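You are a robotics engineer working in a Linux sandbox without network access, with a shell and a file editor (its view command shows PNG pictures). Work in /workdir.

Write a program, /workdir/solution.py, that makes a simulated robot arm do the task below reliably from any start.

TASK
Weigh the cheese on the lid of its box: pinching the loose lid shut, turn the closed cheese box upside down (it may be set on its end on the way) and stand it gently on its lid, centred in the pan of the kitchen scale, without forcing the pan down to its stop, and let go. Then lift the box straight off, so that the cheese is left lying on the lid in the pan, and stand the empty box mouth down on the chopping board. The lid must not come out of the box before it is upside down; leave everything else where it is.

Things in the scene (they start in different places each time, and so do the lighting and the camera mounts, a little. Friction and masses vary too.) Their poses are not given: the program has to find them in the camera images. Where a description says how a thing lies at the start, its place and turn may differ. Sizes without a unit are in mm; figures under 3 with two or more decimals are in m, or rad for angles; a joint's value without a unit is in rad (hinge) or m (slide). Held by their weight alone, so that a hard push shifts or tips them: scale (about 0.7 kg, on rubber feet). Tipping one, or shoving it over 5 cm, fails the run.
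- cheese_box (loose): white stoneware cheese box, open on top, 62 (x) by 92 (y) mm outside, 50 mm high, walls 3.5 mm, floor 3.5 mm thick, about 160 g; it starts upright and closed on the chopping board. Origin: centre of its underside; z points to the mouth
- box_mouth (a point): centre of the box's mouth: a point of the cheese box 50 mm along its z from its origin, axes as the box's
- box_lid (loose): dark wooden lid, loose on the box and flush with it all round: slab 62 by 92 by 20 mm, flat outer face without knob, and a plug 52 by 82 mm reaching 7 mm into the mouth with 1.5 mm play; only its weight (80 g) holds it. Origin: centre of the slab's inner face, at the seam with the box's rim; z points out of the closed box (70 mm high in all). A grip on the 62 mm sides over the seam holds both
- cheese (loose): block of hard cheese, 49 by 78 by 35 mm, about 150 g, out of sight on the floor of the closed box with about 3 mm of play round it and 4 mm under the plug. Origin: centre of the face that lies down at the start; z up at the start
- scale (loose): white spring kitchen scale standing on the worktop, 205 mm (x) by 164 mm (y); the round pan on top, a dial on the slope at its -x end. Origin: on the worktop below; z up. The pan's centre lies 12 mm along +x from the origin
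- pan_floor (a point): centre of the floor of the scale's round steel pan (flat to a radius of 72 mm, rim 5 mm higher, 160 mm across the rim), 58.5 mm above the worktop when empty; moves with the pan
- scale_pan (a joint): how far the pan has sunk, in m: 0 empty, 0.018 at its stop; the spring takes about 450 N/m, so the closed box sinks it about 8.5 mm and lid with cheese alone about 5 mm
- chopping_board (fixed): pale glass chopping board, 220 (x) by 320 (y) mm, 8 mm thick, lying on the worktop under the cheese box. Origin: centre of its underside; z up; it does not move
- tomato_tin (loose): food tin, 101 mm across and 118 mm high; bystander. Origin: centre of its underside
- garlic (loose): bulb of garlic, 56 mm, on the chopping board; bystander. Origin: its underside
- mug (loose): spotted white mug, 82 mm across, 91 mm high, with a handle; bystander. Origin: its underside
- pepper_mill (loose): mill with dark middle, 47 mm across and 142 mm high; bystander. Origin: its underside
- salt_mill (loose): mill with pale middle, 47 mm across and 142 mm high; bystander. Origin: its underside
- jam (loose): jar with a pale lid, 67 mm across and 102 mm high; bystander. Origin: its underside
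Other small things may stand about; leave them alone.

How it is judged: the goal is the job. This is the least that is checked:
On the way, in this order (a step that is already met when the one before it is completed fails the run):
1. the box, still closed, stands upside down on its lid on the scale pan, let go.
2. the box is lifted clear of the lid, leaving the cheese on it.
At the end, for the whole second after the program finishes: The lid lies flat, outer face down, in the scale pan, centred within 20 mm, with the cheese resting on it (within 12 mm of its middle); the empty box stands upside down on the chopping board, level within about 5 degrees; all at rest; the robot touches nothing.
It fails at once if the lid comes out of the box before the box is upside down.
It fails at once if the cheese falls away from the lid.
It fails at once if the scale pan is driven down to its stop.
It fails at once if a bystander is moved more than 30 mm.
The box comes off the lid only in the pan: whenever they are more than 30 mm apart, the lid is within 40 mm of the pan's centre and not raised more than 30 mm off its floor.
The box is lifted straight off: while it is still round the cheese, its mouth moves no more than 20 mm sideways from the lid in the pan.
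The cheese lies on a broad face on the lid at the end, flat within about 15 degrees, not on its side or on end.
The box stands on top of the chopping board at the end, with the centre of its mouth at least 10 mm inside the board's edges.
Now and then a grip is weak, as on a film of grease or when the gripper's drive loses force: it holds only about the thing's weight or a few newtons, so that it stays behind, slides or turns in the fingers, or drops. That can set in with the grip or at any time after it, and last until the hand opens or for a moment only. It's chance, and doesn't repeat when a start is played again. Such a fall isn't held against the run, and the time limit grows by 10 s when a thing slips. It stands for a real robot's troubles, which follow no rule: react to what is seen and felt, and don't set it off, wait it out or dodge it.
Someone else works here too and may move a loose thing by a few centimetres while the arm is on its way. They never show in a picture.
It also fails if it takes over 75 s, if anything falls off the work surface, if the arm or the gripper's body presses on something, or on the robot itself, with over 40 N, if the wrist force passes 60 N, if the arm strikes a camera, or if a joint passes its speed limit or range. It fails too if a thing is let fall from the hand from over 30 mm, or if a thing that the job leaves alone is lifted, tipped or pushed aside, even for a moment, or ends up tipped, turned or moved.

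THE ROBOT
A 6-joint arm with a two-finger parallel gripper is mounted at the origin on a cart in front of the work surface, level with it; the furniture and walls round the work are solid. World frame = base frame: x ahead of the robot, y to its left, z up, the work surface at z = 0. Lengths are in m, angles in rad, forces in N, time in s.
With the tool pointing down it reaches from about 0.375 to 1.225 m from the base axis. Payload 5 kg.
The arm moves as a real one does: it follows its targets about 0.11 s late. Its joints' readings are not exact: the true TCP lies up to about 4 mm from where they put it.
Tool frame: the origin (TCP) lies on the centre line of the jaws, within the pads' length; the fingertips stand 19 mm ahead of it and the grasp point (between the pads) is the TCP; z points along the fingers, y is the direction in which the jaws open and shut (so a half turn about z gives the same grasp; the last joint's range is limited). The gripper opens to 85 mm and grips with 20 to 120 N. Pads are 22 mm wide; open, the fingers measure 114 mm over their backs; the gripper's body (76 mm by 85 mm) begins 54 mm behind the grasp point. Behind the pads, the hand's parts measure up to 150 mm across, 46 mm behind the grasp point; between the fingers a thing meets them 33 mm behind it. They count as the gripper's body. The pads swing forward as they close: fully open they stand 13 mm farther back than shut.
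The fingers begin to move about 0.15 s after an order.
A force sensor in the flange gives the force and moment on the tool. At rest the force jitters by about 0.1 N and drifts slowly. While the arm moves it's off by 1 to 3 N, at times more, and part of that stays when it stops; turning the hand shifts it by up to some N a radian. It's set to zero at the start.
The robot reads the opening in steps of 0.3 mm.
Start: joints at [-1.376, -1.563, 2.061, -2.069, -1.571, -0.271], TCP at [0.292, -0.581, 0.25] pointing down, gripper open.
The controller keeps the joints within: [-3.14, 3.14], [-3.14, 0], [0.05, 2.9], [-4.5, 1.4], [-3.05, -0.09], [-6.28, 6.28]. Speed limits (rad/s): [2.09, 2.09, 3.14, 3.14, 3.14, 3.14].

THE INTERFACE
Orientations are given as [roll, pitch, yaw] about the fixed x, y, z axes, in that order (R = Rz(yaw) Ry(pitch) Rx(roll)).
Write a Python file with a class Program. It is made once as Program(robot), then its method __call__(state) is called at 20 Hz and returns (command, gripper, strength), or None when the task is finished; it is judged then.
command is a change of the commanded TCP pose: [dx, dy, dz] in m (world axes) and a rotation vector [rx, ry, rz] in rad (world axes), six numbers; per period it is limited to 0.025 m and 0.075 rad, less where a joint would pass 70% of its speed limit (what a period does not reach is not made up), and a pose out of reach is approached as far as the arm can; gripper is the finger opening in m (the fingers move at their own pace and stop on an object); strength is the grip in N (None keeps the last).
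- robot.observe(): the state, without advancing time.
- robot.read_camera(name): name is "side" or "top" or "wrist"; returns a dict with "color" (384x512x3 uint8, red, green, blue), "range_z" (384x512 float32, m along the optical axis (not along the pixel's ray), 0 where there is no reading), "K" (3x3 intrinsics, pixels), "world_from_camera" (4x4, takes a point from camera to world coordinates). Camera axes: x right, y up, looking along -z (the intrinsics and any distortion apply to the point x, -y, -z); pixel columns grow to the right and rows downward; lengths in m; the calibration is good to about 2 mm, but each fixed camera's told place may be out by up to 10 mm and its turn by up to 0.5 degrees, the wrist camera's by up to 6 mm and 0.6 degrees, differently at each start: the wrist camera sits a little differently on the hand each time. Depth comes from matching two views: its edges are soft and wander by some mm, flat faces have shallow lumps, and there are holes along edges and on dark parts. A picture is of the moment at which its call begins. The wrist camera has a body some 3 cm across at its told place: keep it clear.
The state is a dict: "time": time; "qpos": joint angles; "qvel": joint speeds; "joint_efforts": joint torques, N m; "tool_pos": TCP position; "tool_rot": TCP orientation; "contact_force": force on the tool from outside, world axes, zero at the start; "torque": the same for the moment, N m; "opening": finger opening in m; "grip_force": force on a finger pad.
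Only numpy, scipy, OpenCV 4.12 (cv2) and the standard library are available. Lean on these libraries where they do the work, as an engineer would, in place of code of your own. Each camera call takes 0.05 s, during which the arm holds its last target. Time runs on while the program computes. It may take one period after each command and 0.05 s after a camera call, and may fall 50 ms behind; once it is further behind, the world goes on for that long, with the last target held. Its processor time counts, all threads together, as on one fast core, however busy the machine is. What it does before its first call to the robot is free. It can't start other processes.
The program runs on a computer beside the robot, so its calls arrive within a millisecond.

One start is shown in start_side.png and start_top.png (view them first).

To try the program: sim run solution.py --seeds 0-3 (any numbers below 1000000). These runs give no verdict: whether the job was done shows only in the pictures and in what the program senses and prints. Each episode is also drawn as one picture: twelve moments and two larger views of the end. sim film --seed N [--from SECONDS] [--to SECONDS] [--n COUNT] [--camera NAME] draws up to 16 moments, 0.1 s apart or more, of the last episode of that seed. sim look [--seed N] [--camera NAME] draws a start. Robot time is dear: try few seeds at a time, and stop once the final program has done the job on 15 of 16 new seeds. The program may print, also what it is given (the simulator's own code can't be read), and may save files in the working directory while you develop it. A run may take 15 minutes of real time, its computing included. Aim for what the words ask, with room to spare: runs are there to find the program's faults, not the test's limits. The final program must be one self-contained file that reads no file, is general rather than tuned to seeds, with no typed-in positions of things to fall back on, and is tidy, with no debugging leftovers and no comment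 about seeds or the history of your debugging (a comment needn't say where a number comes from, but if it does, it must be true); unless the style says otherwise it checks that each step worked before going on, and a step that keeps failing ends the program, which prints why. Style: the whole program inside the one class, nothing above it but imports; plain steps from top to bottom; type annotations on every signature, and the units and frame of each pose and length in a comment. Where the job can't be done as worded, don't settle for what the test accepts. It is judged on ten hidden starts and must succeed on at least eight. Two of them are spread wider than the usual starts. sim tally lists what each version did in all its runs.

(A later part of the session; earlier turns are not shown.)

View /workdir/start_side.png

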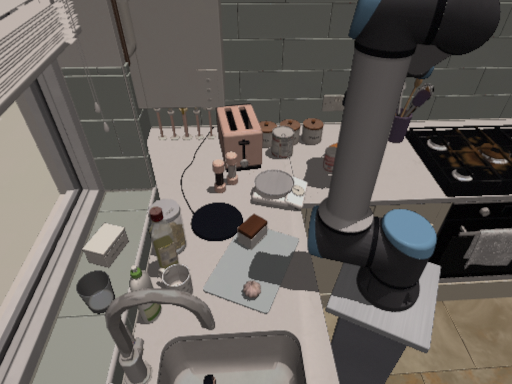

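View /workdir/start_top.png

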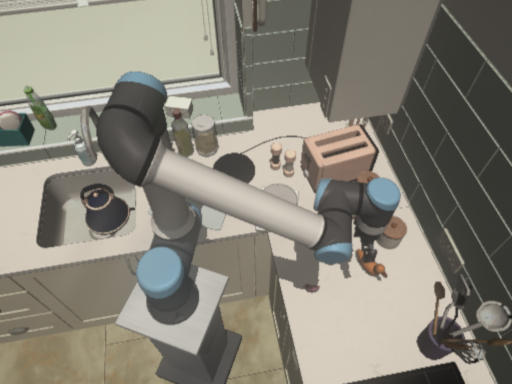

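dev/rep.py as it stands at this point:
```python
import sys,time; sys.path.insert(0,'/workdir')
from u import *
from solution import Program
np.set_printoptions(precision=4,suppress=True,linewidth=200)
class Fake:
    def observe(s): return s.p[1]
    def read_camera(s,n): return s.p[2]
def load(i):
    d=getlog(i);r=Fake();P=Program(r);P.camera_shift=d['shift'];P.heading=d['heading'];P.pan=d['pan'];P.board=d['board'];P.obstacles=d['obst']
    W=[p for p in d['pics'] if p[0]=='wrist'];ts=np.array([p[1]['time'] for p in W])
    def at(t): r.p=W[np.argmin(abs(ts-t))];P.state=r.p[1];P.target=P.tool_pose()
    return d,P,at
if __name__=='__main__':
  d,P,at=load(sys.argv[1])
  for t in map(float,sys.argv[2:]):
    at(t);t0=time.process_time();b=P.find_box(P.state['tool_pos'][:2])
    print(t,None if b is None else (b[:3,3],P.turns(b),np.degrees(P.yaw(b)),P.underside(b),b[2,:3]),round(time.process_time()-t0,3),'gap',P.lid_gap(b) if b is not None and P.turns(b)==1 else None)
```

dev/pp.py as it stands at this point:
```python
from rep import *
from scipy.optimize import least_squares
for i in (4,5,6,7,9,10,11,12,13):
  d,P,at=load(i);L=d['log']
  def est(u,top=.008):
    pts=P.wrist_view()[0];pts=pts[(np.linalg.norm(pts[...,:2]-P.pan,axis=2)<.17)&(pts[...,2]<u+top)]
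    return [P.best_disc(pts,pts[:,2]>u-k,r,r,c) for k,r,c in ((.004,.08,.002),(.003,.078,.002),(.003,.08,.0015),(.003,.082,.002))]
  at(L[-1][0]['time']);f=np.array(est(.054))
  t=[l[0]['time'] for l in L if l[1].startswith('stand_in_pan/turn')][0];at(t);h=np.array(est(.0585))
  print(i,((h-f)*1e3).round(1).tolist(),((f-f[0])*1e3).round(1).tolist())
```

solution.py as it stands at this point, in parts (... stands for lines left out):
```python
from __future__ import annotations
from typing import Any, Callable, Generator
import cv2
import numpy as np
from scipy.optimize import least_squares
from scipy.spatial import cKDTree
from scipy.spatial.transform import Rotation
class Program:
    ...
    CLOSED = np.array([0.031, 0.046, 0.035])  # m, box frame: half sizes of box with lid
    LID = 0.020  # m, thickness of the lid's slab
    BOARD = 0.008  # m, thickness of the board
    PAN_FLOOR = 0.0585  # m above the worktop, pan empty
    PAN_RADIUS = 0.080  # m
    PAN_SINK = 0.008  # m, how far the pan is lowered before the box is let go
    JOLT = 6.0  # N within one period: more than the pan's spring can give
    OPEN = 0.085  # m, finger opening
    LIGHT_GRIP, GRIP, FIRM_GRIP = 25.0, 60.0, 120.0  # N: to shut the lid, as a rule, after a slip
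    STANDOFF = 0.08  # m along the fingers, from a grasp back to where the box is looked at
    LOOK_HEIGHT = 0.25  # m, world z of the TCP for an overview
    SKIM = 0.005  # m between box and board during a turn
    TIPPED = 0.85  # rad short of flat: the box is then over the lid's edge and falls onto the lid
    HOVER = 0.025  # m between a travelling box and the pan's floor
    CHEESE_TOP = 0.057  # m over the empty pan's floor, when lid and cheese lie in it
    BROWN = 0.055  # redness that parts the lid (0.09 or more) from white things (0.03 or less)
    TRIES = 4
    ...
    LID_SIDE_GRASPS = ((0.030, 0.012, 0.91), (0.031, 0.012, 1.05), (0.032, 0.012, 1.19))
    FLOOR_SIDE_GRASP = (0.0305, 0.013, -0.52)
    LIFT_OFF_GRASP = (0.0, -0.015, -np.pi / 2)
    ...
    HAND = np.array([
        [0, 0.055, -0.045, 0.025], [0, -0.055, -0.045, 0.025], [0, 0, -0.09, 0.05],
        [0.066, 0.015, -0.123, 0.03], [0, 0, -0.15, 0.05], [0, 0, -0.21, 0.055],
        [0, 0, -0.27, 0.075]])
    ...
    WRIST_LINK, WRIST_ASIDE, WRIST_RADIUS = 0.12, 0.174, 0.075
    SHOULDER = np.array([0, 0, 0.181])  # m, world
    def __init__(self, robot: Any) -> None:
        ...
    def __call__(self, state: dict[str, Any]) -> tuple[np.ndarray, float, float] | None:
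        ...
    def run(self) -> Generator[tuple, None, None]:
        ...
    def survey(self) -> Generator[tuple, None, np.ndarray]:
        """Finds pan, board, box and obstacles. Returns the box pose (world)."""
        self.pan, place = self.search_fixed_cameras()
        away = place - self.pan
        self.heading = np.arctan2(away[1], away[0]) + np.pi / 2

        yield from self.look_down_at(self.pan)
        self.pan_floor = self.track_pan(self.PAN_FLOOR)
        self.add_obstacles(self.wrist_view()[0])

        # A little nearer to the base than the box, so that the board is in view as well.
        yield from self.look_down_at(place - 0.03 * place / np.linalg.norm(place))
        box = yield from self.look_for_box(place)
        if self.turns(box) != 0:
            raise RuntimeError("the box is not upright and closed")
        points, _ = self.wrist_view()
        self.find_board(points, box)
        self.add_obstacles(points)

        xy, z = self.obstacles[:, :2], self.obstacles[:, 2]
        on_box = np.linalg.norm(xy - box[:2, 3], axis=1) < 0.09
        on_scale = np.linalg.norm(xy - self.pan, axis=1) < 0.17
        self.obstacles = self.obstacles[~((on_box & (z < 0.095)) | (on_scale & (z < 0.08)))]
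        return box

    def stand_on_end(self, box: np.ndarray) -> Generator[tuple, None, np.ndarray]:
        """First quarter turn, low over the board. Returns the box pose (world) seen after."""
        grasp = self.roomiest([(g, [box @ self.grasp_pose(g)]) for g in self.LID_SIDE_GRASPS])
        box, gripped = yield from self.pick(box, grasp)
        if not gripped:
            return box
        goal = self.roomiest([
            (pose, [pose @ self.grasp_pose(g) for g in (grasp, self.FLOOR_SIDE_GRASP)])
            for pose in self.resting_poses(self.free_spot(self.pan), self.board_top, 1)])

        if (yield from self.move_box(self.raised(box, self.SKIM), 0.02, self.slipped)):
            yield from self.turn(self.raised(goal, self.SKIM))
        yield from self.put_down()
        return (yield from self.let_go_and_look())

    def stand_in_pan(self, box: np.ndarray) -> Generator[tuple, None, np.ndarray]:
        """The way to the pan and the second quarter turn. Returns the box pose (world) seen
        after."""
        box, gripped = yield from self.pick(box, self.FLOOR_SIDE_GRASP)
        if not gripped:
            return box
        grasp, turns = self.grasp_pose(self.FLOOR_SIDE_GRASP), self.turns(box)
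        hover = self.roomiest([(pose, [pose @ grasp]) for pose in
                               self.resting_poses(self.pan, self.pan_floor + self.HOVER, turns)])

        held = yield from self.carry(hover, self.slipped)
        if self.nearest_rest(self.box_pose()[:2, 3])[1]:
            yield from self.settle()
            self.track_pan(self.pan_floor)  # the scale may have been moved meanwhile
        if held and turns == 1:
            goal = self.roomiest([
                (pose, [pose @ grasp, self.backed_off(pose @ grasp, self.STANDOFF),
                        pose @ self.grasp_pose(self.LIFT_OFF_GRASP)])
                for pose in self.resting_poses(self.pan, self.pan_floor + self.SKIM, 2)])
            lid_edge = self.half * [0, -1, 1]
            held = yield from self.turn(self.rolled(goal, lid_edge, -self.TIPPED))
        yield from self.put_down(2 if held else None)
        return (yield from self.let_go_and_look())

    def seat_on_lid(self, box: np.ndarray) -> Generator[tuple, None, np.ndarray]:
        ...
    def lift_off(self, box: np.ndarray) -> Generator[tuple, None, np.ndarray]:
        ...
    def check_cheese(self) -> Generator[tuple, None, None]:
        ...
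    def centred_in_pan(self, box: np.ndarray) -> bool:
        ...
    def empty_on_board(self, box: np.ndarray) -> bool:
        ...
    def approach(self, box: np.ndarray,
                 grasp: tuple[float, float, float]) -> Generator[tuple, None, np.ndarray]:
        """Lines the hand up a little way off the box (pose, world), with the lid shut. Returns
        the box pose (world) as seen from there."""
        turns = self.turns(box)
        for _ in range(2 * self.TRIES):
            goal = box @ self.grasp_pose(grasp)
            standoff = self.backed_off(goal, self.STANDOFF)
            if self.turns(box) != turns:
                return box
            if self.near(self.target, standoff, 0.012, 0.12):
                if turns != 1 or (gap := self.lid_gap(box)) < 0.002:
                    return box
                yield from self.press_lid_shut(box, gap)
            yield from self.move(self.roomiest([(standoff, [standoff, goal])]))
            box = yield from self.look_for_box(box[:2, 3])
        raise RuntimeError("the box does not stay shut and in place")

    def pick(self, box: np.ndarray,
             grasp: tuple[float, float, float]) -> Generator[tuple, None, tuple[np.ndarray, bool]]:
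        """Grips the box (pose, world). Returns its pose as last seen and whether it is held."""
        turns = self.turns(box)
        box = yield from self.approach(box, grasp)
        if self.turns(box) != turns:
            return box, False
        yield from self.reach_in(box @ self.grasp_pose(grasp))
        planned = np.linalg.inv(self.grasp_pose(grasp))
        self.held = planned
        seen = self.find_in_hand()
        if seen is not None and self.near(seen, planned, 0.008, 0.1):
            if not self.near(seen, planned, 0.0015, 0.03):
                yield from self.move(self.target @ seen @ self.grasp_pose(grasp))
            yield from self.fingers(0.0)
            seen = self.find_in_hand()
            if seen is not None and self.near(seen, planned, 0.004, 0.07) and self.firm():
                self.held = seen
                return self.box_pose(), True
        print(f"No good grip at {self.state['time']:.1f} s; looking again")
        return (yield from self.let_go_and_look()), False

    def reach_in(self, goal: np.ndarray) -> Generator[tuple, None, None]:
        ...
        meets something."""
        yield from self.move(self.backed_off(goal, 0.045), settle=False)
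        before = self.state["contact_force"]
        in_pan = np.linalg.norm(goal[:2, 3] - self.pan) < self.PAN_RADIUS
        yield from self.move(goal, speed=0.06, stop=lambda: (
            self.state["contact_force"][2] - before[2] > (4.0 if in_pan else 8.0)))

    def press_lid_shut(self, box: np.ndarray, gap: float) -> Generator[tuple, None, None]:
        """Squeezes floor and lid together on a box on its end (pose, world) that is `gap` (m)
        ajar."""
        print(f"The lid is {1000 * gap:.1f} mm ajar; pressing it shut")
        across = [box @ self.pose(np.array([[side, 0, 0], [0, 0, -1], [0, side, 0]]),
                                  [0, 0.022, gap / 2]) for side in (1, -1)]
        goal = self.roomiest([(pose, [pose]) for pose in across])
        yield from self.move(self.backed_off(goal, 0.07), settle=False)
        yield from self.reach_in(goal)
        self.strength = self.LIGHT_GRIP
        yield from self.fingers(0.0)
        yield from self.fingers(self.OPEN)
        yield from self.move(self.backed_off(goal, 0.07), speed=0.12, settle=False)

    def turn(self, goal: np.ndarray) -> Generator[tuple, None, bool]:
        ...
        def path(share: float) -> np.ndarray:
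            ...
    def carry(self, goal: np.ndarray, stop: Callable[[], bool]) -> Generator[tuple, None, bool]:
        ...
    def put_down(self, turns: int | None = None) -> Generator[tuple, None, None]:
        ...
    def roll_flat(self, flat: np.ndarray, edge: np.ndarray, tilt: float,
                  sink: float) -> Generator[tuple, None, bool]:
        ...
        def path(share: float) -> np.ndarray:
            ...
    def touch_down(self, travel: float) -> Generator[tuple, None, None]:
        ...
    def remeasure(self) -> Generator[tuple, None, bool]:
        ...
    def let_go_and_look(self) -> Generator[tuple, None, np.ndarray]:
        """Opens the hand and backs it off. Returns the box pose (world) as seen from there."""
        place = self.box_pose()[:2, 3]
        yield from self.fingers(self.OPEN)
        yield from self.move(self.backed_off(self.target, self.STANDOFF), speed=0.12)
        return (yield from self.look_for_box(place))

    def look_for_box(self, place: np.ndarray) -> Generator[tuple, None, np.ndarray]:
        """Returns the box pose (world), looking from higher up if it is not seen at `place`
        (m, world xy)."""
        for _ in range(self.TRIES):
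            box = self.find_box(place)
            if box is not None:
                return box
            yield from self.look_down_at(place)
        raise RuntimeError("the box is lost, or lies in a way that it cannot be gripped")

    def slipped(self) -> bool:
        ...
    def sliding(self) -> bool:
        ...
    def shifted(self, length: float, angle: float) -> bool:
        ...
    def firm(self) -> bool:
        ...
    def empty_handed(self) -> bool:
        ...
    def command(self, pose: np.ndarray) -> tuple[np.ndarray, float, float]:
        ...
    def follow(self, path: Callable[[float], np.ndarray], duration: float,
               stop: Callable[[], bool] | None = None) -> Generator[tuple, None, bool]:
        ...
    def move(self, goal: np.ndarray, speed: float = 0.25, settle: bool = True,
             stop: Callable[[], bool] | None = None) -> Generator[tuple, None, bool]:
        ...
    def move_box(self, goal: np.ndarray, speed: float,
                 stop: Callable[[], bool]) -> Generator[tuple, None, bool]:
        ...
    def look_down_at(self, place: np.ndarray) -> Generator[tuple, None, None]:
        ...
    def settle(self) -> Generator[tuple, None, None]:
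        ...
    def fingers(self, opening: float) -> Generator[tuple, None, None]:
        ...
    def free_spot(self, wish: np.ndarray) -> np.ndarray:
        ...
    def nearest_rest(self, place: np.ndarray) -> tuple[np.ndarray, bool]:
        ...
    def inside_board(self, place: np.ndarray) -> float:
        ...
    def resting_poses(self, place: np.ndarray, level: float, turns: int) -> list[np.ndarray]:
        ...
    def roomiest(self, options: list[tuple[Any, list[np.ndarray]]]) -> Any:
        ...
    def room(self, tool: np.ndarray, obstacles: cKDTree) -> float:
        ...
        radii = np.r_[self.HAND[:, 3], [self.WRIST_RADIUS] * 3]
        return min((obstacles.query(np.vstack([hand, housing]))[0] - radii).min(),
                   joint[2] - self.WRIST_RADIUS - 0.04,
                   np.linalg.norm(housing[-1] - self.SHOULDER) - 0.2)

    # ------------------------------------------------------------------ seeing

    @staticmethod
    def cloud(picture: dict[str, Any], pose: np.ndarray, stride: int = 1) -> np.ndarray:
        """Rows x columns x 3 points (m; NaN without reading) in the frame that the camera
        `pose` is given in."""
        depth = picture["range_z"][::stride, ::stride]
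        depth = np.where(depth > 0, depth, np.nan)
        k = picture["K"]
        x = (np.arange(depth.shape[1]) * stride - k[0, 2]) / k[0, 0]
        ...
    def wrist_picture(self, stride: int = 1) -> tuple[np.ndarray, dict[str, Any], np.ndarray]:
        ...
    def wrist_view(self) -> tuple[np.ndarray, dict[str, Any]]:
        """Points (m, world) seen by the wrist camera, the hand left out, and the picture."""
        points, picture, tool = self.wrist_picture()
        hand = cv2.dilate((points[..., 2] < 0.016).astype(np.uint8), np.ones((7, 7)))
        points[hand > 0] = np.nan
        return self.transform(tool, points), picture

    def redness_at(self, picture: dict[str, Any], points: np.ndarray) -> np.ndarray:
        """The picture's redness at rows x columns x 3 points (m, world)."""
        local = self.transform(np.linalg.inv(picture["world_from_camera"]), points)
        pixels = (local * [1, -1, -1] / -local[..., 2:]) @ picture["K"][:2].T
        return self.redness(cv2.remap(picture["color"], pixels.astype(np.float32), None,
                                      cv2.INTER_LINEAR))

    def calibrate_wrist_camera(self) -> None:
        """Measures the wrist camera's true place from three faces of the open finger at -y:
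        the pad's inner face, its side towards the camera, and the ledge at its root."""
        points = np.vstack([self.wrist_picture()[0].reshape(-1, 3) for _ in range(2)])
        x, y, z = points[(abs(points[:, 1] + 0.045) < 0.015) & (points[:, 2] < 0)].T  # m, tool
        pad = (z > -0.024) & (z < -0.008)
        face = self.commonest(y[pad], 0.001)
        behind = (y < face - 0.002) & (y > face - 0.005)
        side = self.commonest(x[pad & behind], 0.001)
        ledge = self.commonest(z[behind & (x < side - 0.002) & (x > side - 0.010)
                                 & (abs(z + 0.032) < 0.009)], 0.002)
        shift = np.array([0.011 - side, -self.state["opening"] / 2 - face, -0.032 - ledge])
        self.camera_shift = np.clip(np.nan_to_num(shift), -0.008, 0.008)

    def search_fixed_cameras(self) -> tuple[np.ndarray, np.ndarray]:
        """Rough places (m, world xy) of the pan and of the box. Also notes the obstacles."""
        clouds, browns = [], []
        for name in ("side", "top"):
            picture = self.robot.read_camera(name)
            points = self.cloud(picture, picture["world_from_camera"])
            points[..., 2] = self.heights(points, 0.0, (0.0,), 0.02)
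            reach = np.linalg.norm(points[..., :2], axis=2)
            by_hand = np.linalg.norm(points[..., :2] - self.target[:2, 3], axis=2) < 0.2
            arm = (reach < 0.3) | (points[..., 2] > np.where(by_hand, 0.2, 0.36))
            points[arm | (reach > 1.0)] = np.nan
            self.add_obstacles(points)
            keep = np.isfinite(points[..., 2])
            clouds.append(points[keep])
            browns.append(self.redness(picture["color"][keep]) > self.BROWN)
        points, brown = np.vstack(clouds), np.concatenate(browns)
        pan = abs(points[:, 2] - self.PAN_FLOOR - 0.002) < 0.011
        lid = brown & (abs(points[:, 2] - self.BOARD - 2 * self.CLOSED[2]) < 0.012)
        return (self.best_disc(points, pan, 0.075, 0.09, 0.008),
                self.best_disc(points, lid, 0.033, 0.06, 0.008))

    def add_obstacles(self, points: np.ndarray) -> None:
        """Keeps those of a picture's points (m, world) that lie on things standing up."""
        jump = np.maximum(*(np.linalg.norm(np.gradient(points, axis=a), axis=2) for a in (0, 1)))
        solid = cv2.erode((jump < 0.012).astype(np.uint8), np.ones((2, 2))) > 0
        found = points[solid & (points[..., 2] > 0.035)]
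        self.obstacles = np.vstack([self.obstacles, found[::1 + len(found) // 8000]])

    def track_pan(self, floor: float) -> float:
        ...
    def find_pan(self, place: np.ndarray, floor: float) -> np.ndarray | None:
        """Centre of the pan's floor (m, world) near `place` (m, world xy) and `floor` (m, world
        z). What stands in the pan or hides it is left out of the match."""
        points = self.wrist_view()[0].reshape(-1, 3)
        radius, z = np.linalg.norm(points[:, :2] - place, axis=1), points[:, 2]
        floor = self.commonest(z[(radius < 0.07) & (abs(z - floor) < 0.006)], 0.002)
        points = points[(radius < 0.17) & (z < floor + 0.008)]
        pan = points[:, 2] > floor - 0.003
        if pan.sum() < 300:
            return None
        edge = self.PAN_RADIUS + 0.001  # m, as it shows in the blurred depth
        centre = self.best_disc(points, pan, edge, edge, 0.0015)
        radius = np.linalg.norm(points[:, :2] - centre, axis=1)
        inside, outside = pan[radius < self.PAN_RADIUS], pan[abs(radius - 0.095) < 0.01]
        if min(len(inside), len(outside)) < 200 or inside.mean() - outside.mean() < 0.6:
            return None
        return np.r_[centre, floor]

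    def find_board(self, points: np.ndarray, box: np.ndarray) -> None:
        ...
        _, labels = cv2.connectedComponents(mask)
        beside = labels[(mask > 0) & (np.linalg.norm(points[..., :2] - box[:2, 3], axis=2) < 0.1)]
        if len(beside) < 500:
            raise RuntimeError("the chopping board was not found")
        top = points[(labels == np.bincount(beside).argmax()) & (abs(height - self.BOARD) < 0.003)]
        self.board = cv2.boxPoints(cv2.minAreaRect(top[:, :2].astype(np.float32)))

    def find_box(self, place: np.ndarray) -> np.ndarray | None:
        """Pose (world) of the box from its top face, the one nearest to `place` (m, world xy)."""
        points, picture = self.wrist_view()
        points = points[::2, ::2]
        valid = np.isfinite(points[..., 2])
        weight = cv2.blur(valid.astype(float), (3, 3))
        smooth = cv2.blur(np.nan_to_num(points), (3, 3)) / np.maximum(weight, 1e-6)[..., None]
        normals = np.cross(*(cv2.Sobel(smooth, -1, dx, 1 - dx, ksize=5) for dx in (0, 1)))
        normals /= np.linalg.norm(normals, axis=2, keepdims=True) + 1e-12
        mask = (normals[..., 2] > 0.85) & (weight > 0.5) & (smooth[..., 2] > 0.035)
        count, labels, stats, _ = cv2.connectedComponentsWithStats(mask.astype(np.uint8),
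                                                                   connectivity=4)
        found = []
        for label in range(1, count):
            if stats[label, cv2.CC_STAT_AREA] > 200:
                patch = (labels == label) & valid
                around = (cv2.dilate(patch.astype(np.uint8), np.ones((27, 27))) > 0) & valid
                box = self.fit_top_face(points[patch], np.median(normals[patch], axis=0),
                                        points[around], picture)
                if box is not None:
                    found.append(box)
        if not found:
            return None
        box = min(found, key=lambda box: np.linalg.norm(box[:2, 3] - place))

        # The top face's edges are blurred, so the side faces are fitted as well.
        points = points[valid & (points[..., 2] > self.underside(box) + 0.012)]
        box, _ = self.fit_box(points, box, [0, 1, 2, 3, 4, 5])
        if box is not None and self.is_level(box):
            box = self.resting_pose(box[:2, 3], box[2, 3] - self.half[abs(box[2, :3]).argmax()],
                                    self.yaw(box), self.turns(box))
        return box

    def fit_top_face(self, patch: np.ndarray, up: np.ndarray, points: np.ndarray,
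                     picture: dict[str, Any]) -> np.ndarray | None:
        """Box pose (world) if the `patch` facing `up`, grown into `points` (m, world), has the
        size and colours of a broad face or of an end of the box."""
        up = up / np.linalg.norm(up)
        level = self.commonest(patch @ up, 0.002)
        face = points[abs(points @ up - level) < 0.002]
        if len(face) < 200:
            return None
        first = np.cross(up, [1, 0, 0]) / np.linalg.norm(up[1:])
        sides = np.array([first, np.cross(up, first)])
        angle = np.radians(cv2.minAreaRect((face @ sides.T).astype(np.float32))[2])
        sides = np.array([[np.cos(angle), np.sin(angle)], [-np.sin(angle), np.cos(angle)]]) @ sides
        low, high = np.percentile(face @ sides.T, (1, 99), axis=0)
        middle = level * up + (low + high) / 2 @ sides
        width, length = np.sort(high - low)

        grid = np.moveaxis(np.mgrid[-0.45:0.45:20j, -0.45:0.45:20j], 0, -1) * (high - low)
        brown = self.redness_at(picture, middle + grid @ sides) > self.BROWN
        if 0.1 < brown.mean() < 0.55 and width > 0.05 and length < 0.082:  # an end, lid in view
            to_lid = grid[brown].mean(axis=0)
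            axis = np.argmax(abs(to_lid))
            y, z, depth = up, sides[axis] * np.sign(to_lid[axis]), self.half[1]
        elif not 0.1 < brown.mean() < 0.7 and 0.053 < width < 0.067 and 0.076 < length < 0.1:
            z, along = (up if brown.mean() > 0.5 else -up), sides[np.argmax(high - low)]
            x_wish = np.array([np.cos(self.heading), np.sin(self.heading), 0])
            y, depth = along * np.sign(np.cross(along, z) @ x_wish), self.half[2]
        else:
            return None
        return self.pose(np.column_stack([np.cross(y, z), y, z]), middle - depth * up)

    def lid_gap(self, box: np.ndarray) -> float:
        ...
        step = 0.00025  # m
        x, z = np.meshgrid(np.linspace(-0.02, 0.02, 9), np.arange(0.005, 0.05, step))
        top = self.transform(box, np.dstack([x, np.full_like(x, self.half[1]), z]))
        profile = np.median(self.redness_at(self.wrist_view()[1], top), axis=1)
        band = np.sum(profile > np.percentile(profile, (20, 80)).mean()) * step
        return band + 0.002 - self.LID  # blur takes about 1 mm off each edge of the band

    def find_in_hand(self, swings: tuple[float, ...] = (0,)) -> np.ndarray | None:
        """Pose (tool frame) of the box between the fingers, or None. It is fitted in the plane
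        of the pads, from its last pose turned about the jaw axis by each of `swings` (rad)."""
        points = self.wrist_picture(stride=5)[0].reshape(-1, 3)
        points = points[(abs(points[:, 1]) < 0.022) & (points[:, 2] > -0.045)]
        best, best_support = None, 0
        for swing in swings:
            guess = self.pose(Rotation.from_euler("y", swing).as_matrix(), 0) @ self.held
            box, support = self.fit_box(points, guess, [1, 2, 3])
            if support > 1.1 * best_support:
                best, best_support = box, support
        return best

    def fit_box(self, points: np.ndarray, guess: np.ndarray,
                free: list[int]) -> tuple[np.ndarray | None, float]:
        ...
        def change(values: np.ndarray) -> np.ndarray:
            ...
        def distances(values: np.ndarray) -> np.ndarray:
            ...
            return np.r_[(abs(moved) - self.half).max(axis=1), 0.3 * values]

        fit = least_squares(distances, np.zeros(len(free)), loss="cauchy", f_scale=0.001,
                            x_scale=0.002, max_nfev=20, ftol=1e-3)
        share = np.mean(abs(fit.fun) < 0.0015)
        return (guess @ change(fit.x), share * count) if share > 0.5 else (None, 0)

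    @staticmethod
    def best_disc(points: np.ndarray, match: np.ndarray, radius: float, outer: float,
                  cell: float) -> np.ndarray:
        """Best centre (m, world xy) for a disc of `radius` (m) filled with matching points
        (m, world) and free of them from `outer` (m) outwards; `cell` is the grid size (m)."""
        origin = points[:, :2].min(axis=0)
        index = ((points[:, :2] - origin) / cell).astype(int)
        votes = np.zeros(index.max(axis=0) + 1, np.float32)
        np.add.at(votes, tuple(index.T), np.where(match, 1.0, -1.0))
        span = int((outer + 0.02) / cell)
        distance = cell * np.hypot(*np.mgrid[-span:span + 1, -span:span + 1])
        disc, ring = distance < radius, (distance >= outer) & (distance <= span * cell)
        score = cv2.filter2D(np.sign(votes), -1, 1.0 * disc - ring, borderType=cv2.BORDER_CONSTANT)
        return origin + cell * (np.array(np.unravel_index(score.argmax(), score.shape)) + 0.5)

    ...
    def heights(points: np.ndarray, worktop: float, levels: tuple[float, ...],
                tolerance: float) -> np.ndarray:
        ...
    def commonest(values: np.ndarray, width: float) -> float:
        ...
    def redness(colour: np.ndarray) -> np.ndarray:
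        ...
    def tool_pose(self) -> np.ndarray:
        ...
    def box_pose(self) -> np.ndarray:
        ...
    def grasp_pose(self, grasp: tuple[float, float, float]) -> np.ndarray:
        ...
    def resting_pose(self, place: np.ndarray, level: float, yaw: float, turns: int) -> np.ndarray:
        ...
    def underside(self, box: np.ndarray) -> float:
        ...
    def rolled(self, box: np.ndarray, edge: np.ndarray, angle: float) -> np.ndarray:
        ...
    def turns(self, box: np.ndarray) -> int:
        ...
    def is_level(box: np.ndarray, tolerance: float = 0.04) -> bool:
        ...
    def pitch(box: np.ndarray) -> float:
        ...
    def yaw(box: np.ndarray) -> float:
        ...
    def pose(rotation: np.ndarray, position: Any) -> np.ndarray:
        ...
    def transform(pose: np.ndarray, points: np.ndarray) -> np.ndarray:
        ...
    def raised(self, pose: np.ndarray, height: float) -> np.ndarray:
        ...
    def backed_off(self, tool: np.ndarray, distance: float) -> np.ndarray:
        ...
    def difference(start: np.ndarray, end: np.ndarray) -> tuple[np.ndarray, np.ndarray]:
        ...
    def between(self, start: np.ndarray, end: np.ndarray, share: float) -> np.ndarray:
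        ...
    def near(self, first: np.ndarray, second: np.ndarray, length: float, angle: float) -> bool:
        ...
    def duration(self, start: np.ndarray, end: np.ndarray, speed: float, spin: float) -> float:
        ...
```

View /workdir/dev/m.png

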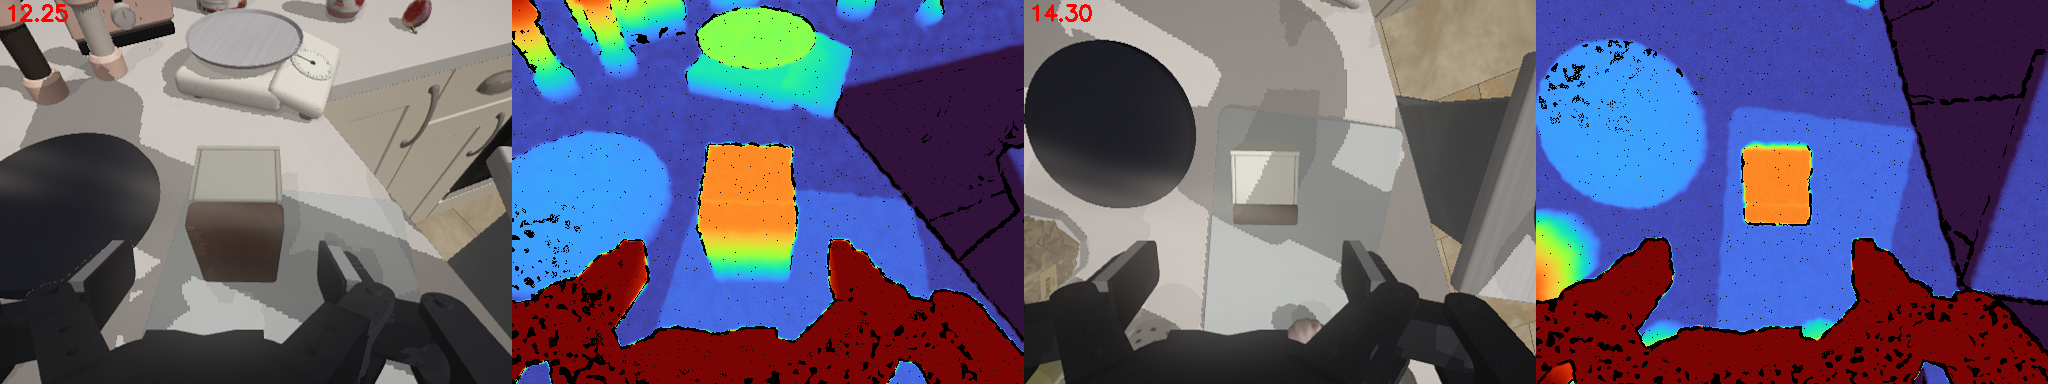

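```bash
cd /workdir/dev; cat > cg.py <<'E'
from rep import *
def score(points,votes,radius,outer,cell,w):
    origin=points[:,:2].min(0);idx=((points[:,:2]-origin)/cell).astype(int);sh=idx.max(0)+1
    def g(v):
        a=np.zeros(sh,np.float32);np.add.at(a,tuple(idx.T),np.where(v,1.,-1.));return np.sign(a)
    span=int((outer+.02)/cell);dist=cell*np.hypot(*np.mgrid[-span:span+1,-span:span+1]);disc=dist<radius;ring=(dist>=outer)&(dist<=span*cell)
    s=cv2.filter2D(g(votes[0]),-1,disc/disc.sum(),borderType=0)-w*cv2.filter2D(g(votes[1]),-1,ring/ring.sum(),borderType=0);o=[]
    for _ in range(3):
        _,p,_,(c,r)=cv2.minMaxLoc(s);o.append((round(p,2),(origin+cell*np.array([r+.5,c+.5])).round(2).tolist()));cv2.circle(s,(c,r),span,-9,-1)
    return o
for i in (2,3,4,5,6,7,8,9,10,11,15,17,20):
  d,P,at=load(i);at(0);P.robot.read_camera=lambda n:[p for p in d['pics'] if p[0]==n][0][2];P.obstacles=np.zeros((0,3));got=[]
  P.best_disc=lambda *a:got.append(a) or np.zeros(2);P.search_fixed_cameras();pts=got[0][0];z=pts[:,2];m=abs(z-.078)<.012
  print(i,score(pts,(m,m),.033,.06,.008,2.6),'\n  ',score(pts,(m,z>.035),.033,.06,.008,1),'\n  ',score(pts,(m,m),.033,.06,.008,1))
E
python3 cg.py
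```

```text
2 [(2.94, [0.48, 0.08]), (2.3, [0.77, 0.45]), (2.29, [0.38, -0.67])] 
   [(1.53, [0.49, 0.07]), (0.8, [0.37, -0.67]), (0.7, [0.38, -0.53])] 
   [(1.62, [0.48, 0.08]), (0.87, [0.37, -0.67]), (0.84, [0.38, -0.53])]
3 [(3.29, [0.47, 0.06]), (2.31, [0.84, 0.16]), (2.28, [0.8, -0.27])] 
   [(1.72, [0.47, 0.05]), (0.69, [0.34, 0.66]), (0.63, [0.01, 0.38])] 
   [(1.84, [0.47, 0.06]), (0.85, [0.84, 0.15]), (0.8, [0.58, 0.33])]
4 [(2.98, [0.44, 0.04]), (2.33, [0.57, 0.53]), (2.23, [0.81, -0.28])] 
   [(1.6, [0.44, 0.02]), (0.69, [0.56, 0.31]), (0.66, [0.34, 0.64])] 
   [(1.65, [0.44, 0.02]), (0.94, [0.45, 0.84]), (0.9, [0.57, 0.32])]
5 [(3.09, [0.5, 0.03]), (2.3, [0.45, 0.82]), (2.26, [0.77, 0.45])] 
   [(1.63, [0.5, 0.04]), (0.71, [0.38, -0.54]), (0.68, [0.47, 0.34])] 
   [(1.7, [0.5, 0.04]), (1.14, [0.45, 0.84]), (0.84, [0.38, -0.55])]
6 [(2.98, [0.46, 0.05]), (2.7, [0.88, 0.16]), (2.53, [0.45, 0.83])] 
   [(1.57, [0.46, 0.05]), (0.75, [0.35, 0.65]), (0.67, [0.44, 0.85])] 
   [(1.68, [0.46, 0.05]), (1.49, [0.89, 0.17]), (1.4, [0.45, 0.85])]
7 [(2.98, [0.47, 0.05]), (2.43, [0.47, 0.8]), (2.33, [0.37, -0.51])] 
   [(1.52, [0.47, 0.06]), (0.88, [0.38, -0.51]), (0.72, [0.34, 0.65])] 
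   [(1.63, [0.47, 0.05]), (1.37, [0.47, 0.8]), (1.05, [0.56, -0.73])]
8 [(3.13, [0.5, 0.09]), (2.29, [0.79, -0.25]), (2.22, [0.4, -0.53])] 
   [(1.67, [0.5, 0.08]), (0.74, [0.36, 0.65]), (0.7, [0.4, -0.53])] 
   [(1.73, [0.5, 0.08]), (1.01, [0.93, 0.2]), (0.94, [0.55, 0.36])]
9 [(3.07, [0.5, 0.05]), (2.24, [0.84, 0.16]), (2.17, [0.87, 0.29])] 
   [(1.52, [0.5, 0.05]), (0.7, [0.2, 0.41]), (0.64, [0.09, 0.61])] 
   [(1.68, [0.5, 0.05]), (0.89, [0.57, -0.71]), (0.78, [0.38, 0.56])]
10 [(3.14, [0.45, 0.11]), (2.35, [0.87, 0.13]), (2.27, [0.48, 0.36])] 
   [(1.63, [0.45, 0.11]), (0.65, [0.51, 0.35]), (0.6, [0.02, 0.36])] 
   [(1.73, [0.45, 0.11]), (1.08, [0.88, 0.13]), (0.84, [0.49, 0.36])]
11 [(3.18, [0.49, 0.05]), (2.45, [0.38, -0.54]), (2.3, [0.89, 0.27])] 
   [(1.55, [0.49, 0.04]), (0.75, [0.35, 0.64]), (0.69, [0.46, 0.33])] 
   [(1.74, [0.49, 0.05]), (1.1, [0.89, 0.25]), (0.98, [0.38, -0.52])]
15 [(3.09, [0.49, 0.02]), (2.71, [0.87, 0.16]), (2.47, [0.45, 0.82])] 
   [(1.58, [0.49, 0.02]), (0.7, [0.46, 0.36]), (0.68, [0.35, 0.65])] 
   [(1.7, [0.49, 0.02]), (1.28, [0.87, 0.16]), (1.17, [0.45, 0.82])]
17 [(3.07, [0.44, 0.04]), (2.65, [0.84, 0.08]), (2.46, [0.8, 0.24])] 
   [(1.57, [0.44, 0.04]), (0.78, [0.32, 0.65]), (0.71, [0.47, 0.36])] 
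   [(1.69, [0.44, 0.04]), (1.29, [0.85, 0.09]), (1.28, [0.8, 0.24])]
20 [(3.18, [0.44, 0.07]), (2.15, [0.55, 0.34]), (2.12, [0.34, -0.52])] 
   [(1.67, [0.44, 0.07]), (0.72, [0.53, 0.33]), (0.7, [0.36, 0.64])] 
   [(1.75, [0.44, 0.07]), (1.07, [0.54, 0.33]), (0.93, [0.51, 0.8])]
```

```bash
cd /workdir; python3 - <<'E'
s=open('solution.py').read()
def rep(a,b):
    global s
    assert a in s,a
    s=s.replace(a,b)
def block(a,b,new):
    global s
    i=s.index(a);j=s.index(b,i);s=s[:i]+new+s[j:]
block("    BROWN =","    TRIES","")
rep("        clouds, browns = [], []","        clouds = []")
block("            keep = np.isfinite(points[..., 2])","    def add_obstacles",'''            clouds.append(points[np.isfinite(points[..., 2])])
        points = np.vstack(clouds)
        pan = abs(points[:, 2] - self.PAN_FLOOR - 0.002) < 0.011
        lid = abs(points[:, 2] - self.BOARD - 2 * self.CLOSED[2]) < 0.012
        return (self.best_disc(points, pan, pan, 0.075, 0.09, 0.008),
                self.best_disc(points, lid, points[:, 2] > 0.035, 0.033, 0.06, 0.008))

''')
rep("self.best_disc(points, pan, edge,","self.best_disc(points, pan, pan, edge,")
block("    def best_disc(","    @staticmethod\n    def heights",'''    def best_disc(points: np.ndarray, wanted: np.ndarray, unwanted: np.ndarray, radius: float,
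                  outer: float, cell: float) -> np.ndarray:
        """Best centre (m, world xy) for a disc of `radius` (m) full of the `wanted` points (m,
        world), with none of the `unwanted` just beyond `outer` (m), on a grid of `cell` (m)."""
        origin = points[:, :2].min(axis=0)
        index = ((points[:, :2] - origin) / cell).astype(int)
        span = int((outer + 0.02) / cell)
        distance = cell * np.hypot(*np.mgrid[-span:span + 1, -span:span + 1])
        disc, ring = distance < radius, (distance >= outer) & (distance <= span * cell)
        score = np.zeros(index.max(axis=0) + 1)
        for good, area in ((wanted, disc), (~unwanted, ring)):
            votes = np.zeros_like(score)
            np.add.at(votes, tuple(index.T), np.where(good, 1.0, -1.0))
            score += cv2.filter2D(np.sign(votes), -1, area / area.sum(),
                                  borderType=cv2.BORDER_CONSTANT)
        return origin + cell * (np.array(np.unravel_index(score.argmax(), score.shape)) + 0.5)

''')
block("    @staticmethod\n    def redness(","    # ----","")
block("    def redness_at(","    def calibrate_wrist","")
rep('''    def find_box(self, place: np.ndarray) -> np.ndarray | None:
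        """Pose (world) of the box from its top face, the one nearest to `place` (m, world xy)."""
        points, picture = self.wrist_view()
        points = points[::2, ::2]
''','''    def find_box(self, last: np.ndarray) -> np.ndarray | None:
        """Pose (world) of the box, found by its top face near its `last` known pose (world)."""
        points = self.wrist_view()[0][::2, ::2]
''')
rep("points[around], picture)","points[around], last)")
rep('''                if box is not None:
                    found.append(box)''','''                if box is not None and self.near(box, last, 0.15, 1.3):
                    found.append(box)''')
rep("np.linalg.norm(box[:2, 3] - place))\n\n        # The top","np.linalg.norm(box[:3, 3] - last[:3, 3]))\n\n        # The top")
rep('''                     picture: dict[str, Any]) -> np.ndarray | None:
        """Box pose (world) if the `patch` facing `up`, grown into `points` (m, world), has the
        size and colours of a broad face or of an end of the box."""''','''                     last: np.ndarray) -> np.ndarray | None:
        """Box pose (world) if the `patch` facing `up`, grown into `points` (m, world), has the
        size of a broad face or of an end. The `last` pose (world) tells where the lid is."""''')
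block("        grid = np.moveaxis","    def find_in_hand",'''        if not (0.053 < width < 0.067 and length < 0.1):
            return None

        on_end = length < 0.076
        across = sides[np.argmax(abs(sides @ last[:3, 0])) if on_end else np.argmin(high - low)]
        x = across * np.sign(across @ last[:3, 0])
        z = np.cross(x, up) if on_end else up * np.sign(last[2, 2])
        return self.pose(np.column_stack([x, np.cross(z, x), z]),
                         middle - self.half[1 if on_end else 2] * up)

    def lid_gap(self, box: np.ndarray) -> float:
        """How far (m) the lid stands off a box on its end (pose, world): the excess width of
        the brown band on top, seen from the floor's side."""
        picture = self.wrist_view()[1]
        step = 0.00025  # m
        x, z = np.meshgrid(np.linspace(-0.02, 0.02, 9), np.arange(0.005, 0.05, step))
        top = np.dstack([x, np.full_like(x, self.half[1]), z])  # m, box frame
        top = self.transform(np.linalg.inv(picture["world_from_camera"]) @ box, top)  # m, camera
        pixels = (top * [1, -1, -1] / -top[..., 2:]) @ picture["K"][:2].T
        colour = cv2.remap(picture["color"].astype(np.float32), pixels.astype(np.float32), None,
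                           cv2.INTER_LINEAR)
        redness = np.median((colour[..., 0] - colour[..., 1]) / (colour.sum(axis=2) + 10), axis=1)
        band = np.sum(redness > np.percentile(redness, (20, 80)).mean()) * step
        return band + 0.002 - self.LID  # blur takes about 1 mm off each edge of the band

''')
rep("np.sort(high - low)\n\n        if not","np.sort(high - low)\n        if not")
rep("        box = yield from self.look_for_box(place)\n        if self.turns(box) != 0","        box = yield from self.look_for_box(self.resting_pose(place, self.BOARD, self.heading, 0))\n        if self.turns(box) != 0")
rep("self.look_for_box(box[:2, 3])","self.look_for_box(box)")
rep("        place = self.box_pose()[:2, 3]\n        yield from self.fingers","        last = self.box_pose()\n        yield from self.fingers")
rep("return (yield from self.look_for_box(place))","return (yield from self.look_for_box(last))")
rep("def look_for_box(self, place:","def look_for_box(self, last:")
rep('''if it is not seen at `place`
        (m, world xy)."""''','''if it is not seen near its `last`
        pose (world)."""''')
rep('''            box = self.find_box(place)
            if box is not None:
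                return box
            yield from self.look_down_at(place)''','''            box = self.find_box(last)
            if box is not None:
                return box
            yield from self.look_down_at(last[:2, 3])''')
rep("        turns = self.turns(box)\n        for _ in range(2 * self.TRIES):","        turns, pressed = self.turns(box), False\n        for _ in range(2 * self.TRIES):")
rep('''                if turns != 1 or (gap := self.lid_gap(box)) < 0.002:
                    return box
                yield from self.press_lid_shut(box, gap)
''','''                if turns != 1 or pressed or (gap := self.lid_gap(box)) < 0.002:
                    return box
                pressed = yield from self.press_lid_shut(box, min(gap, 0.007))
''')
rep("gap: float) -> Generator[tuple, None, None]:","gap: float) -> Generator[tuple, None, bool]:")
rep('''        ajar."""
''','''        ajar. Returns whether the fingers closed to the height of the shut box."""
''')
rep('''        yield from self.fingers(0.0)
        yield from self.fingers(self.OPEN)
        yield from self.move(self.backed_off(goal, 0.07), speed=0.12, settle=False)
''','''        yield from self.fingers(0.0)
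        shut = abs(self.state["opening"] - 2 * self.CLOSED[2]) < 0.002
        yield from self.fingers(self.OPEN)
        yield from self.move(self.backed_off(goal, 0.07), speed=0.12, settle=False)
        return shut
''')
block("        if self.nearest_rest(self.box_pose()[:2, 3])[1]:","            goal = self.roomiest([\n                (pose, [pose @ grasp, self.backed",'''        if held and turns == 1:
            yield from self.settle()
            self.track_pan(self.pan_floor)  # the scale may have been moved meanwhile
''')
rep('raise RuntimeError("the box is not upright and closed")','raise RuntimeError("the box does not stand upright")')
open('solution.py','w').write(s)
E
cat > dev/reg.py <<'E'
from rep import *
for i in list(range(2,14))+[16,17,19,20]:
  d,P,at=load(i);L=d['log'];pan=P.pan.copy()
  at(0);rc=P.robot.read_camera;P.robot.read_camera=lambda n:[p for p in d['pics'] if p[0]==n][0][2];a,b=P.search_fixed_cameras();P.robot.read_camera=rc
  o=[];last=P.resting_pose(b,.008,d['heading'],0);pans=[]
  for x,y in zip(L,L[1:]):
    w=x[1]
    if not(w.endswith('settle') and w!=y[1] and ('approach' in w or 'let_go' in w or 'look_down' in w or 'pick/move' in w)) or 'reach_in' in w: continue
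    at(y[0]['time'])
    if ('survey' in w and not pans) or 'check' in w:
        pans.append(P.find_pan(a if 'survey' in w else pan,.0585 if 'survey' in w else .053)[:2]-pan);continue
    if 'let_go' in w:
        e=[e for e in d['ev'] if e[0]<y[0]['time'] and e[3] is not None][-1];T=[l for l in L if l[0]['time']<=e[0]+.01][-1][2];last=T@e[3]
        if w.startswith('lift_off'):P.half=P.CLOSED-[0,0,.01]
    if P.state['tool_pos'][2]<last[2,3]+.06 and 'pick/move' in w: continue
    r=P.find_box(last)
    o.append('%.0f:%s'%(y[0]['time'],'NONE' if r is None else '%d/%.0f'%(P.turns(r),np.degrees(P.yaw(r)))+(' g%.1f'%(1e3*P.lid_gap(r)) if P.turns(r)==1 and 'let_go' not in w else '')))
    if r is not None:last=r
  t=[l[0]['time'] for l in L if l[1].startswith('stand_in_pan/turn')]
  if t: at(t[0]);pans.append(P.find_pan(pan,.0585)[:2]-pan)
  print(i,' '.join(o),(np.array(pans)*1e3).round(0).tolist())
E
cd dev; python3 reg.py; python3 -m pyflakes ../solution.py; awk 'length>100{print FNR": "$0}' ../solution.py
```

```text
2 3:0/-176 4:0/-175 12:1/-171 13:1/-171 g0.0 22:2/-171 24:2/-171 32:2/-170 [[1.0, 7.0], [1.0, 6.0], [-1.0, 7.0]]
3 3:0/-179 4:0/-179 12:1/-175 13:1/-176 g-0.2 23:2/-175 25:2/-175 33:2/-175 [[0.0, 5.0], [0.0, 5.0], [0.0, 6.0]]
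4 3:0/167 5:0/166 12:1/-165 14:1/-165 g0.2 24:2/-165 25:2/-164 33:2/-166 [[-1.0, 4.0], [-1.0, 3.0], [-2.0, 3.0]]
5 3:0/167 5:0/167 12:1/-165 14:1/-165 g0.0 24:2/-165 25:2/-165 33:2/-166 [[-1.0, 1.0], [-1.0, 0.0], [-1.0, 1.0]]
6 3:0/160 5:0/160 12:1/-174 14:1/-174 g0.5 24:2/-173 26:2/-174 34:2/-175 [[-1.0, 3.0], [-1.0, 2.0], [-1.0, 2.0]]
7 3:0/158 5:0/159 12:1/-173 14:1/-173 g0.2 24:2/-173 25:2/-174 33:2/-173 [[-17.0, 11.0], [0.0, 2.0], [1.0, 3.0]]
8 3:0/-161 5:0/-161 12:1/-174 14:1/-173 [[1.0, 0.0]]
9 3:0/171 5:0/172 12:1/-169 14:1/-169 g0.0 24:2/-169 25:2/-169 33:2/-169 [[1.0, 4.0], [1.0, 3.0], [1.0, 2.0]]
10 4:0/-169 5:0/-170 12:1/-159 14:1/-158 g0.0 24:2/-158 25:2/-158 33:2/-159 [[-1.0, 2.0], [-1.0, 3.0], [-1.0, 4.0]]
11 3:0/176 4:0/177 12:1/-174 14:1/-174 g0.2 24:2/-175 25:2/-174 33:2/-174 [[-9.0, -9.0], [-1.0, 3.0], [0.0, 1.0]]
12 3:0/-161 5:0/-161 12:0/-167 19:1/-174 21:1/-173 g0.5 31:2/179 33:2/180 41:2/180 [[19.0, 13.0], [0.0, 2.0], [-3.0, 4.0]]
13 3:0/161 5:0/159 12:1/-176 14:1/-175 g0.0 22:1/-174 32:2/171 34:2/171 42:2/171 [[-0.0, 3.0], [-1.0, 3.0], [-3.0, 4.0]]
16 3:0/-170 4:0/-170 12:1/-172 14:1/-172 g-0.2 22:1/-171 23:1/-172 g-0.2 32:2/-172 33:2/-172 39:2/179 [[-0.0, -1.0], [0.0, 0.0], [-2.0, 0.0]]
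17 3:0/-176 4:0/-175 9:0/-174 13:0/-174 21:1/-174 23:1/-173 g0.5 34:2/-174 35:2/-174 40:2/-174 41:2/-174 49:2/-174 [[-0.0, 1.0], [-1.0, 0.0], [0.0, 0.0]]
19 3:0/-176 4:0/-175 12:1/-174 14:1/-174 g0.7 23:2/-174 24:2/-174 29:2/-174 33:2/-174 37:2/-174 38:2/-174 45:2/-173 46:2/-174 54:2/-174 [[-1.0, 0.0], [-1.0, 0.0], [-0.0, -1.0]]
20 3:0/166 5:0/166 12:1/-173 14:1/-173 [[0.0, 0.0]]
```

```bash
cd /workdir; python3 - <<'E'
s=open('solution.py').read()
a="        on_end = length < 0.076\n"
assert a in s
s=s.replace(a,"        on_end = length < (0.08 if self.turns(last) == 1 else 0.073)  # in doubt, as it last was\n")
open('solution.py','w').write(s)
E
(cd dev; python3 reg.py | grep -c NONE); sim run solution.py --seeds 200-207
```

```text
0
seed 200: ran (47.65 s)
  peaks (forces smoothed over 0.04 s; joint_speed as a share of its limit): {'wrist_N': 12.84, 'joint_speed': 0.51}
  printed:
    The grip gave way at 16.1 s
    The grip gave way at 21.3 s
    Done at 46.3 s
seed 201: ran (37.8 s)
  peaks (forces smoothed over 0.04 s; joint_speed as a share of its limit): {'wrist_N': 12.92, 'joint_speed': 0.48}
  printed:
    Done at 36.5 s
seed 202: ran (36.7 s)
  peaks (forces smoothed over 0.04 s; joint_speed as a share of its limit): {'wrist_N': 12.48, 'joint_speed': 0.49}
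  printed:
    Done at 35.4 s
seed 203: ran (36.7 s)
  peaks (forces smoothed over 0.04 s; joint_speed as a share of its limit): {'wrist_N': 12.14, 'joint_speed': 0.51}; upsets: ['scale was moved 23 mm at 17.5 s']
  printed:
    Done at 35.4 s
seed 204: ran (38.1 s)
  peaks (forces smoothed over 0.04 s; joint_speed as a share of its limit): {'wrist_N': 13.21, 'joint_speed': 0.48}
  printed:
    Done at 36.8 s
seed 205: ran (44.5 s)
  peaks (forces smoothed over 0.04 s; joint_speed as a share of its limit): {'wrist_N': 13.48, 'joint_speed': 0.49}; upsets: ['scale was moved 21 mm at 4.0 s']
  printed:
    The grip gave way at 16.8 s
    Done at 43.1 s
seed 206: ran (36.3 s)
  peaks (forces smoothed over 0.04 s; joint_speed as a share of its limit): {'wrist_N': 13.1, 'joint_speed': 0.47}; upsets: ['scale was moved 22 mm at 4.2 s']
  printed:
    Done at 35.0 s
seed 207: ran (37.45 s)
  peaks (forces smoothed over 0.04 s; joint_speed as a share of its limit): {'wrist_N': 13.28, 'joint_speed': 0.49}; upsets: ['scale was moved 16 mm at 1.2 s']
  printed:
    Done at 36.1 s
seed 200 drawn, picture: /workdir/pics/film_47_200.png
seed 201 drawn, picture: /workdir/pics/film_47_201.png
seed 202 drawn, picture: /workdir/pics/film_47_202.png
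seed 203 drawn, picture: /workdir/pics/film_47_203.png
seed 204 drawn, picture: /workdir/pics/film_47_204.png
seed 205 drawn, picture: /workdir/pics/film_47_205.png
seed 206 drawn, picture: /workdir/pics/film_47_206.png
seed 207 drawn, picture: /workdir/pics/film_47_207.png
8 run
```

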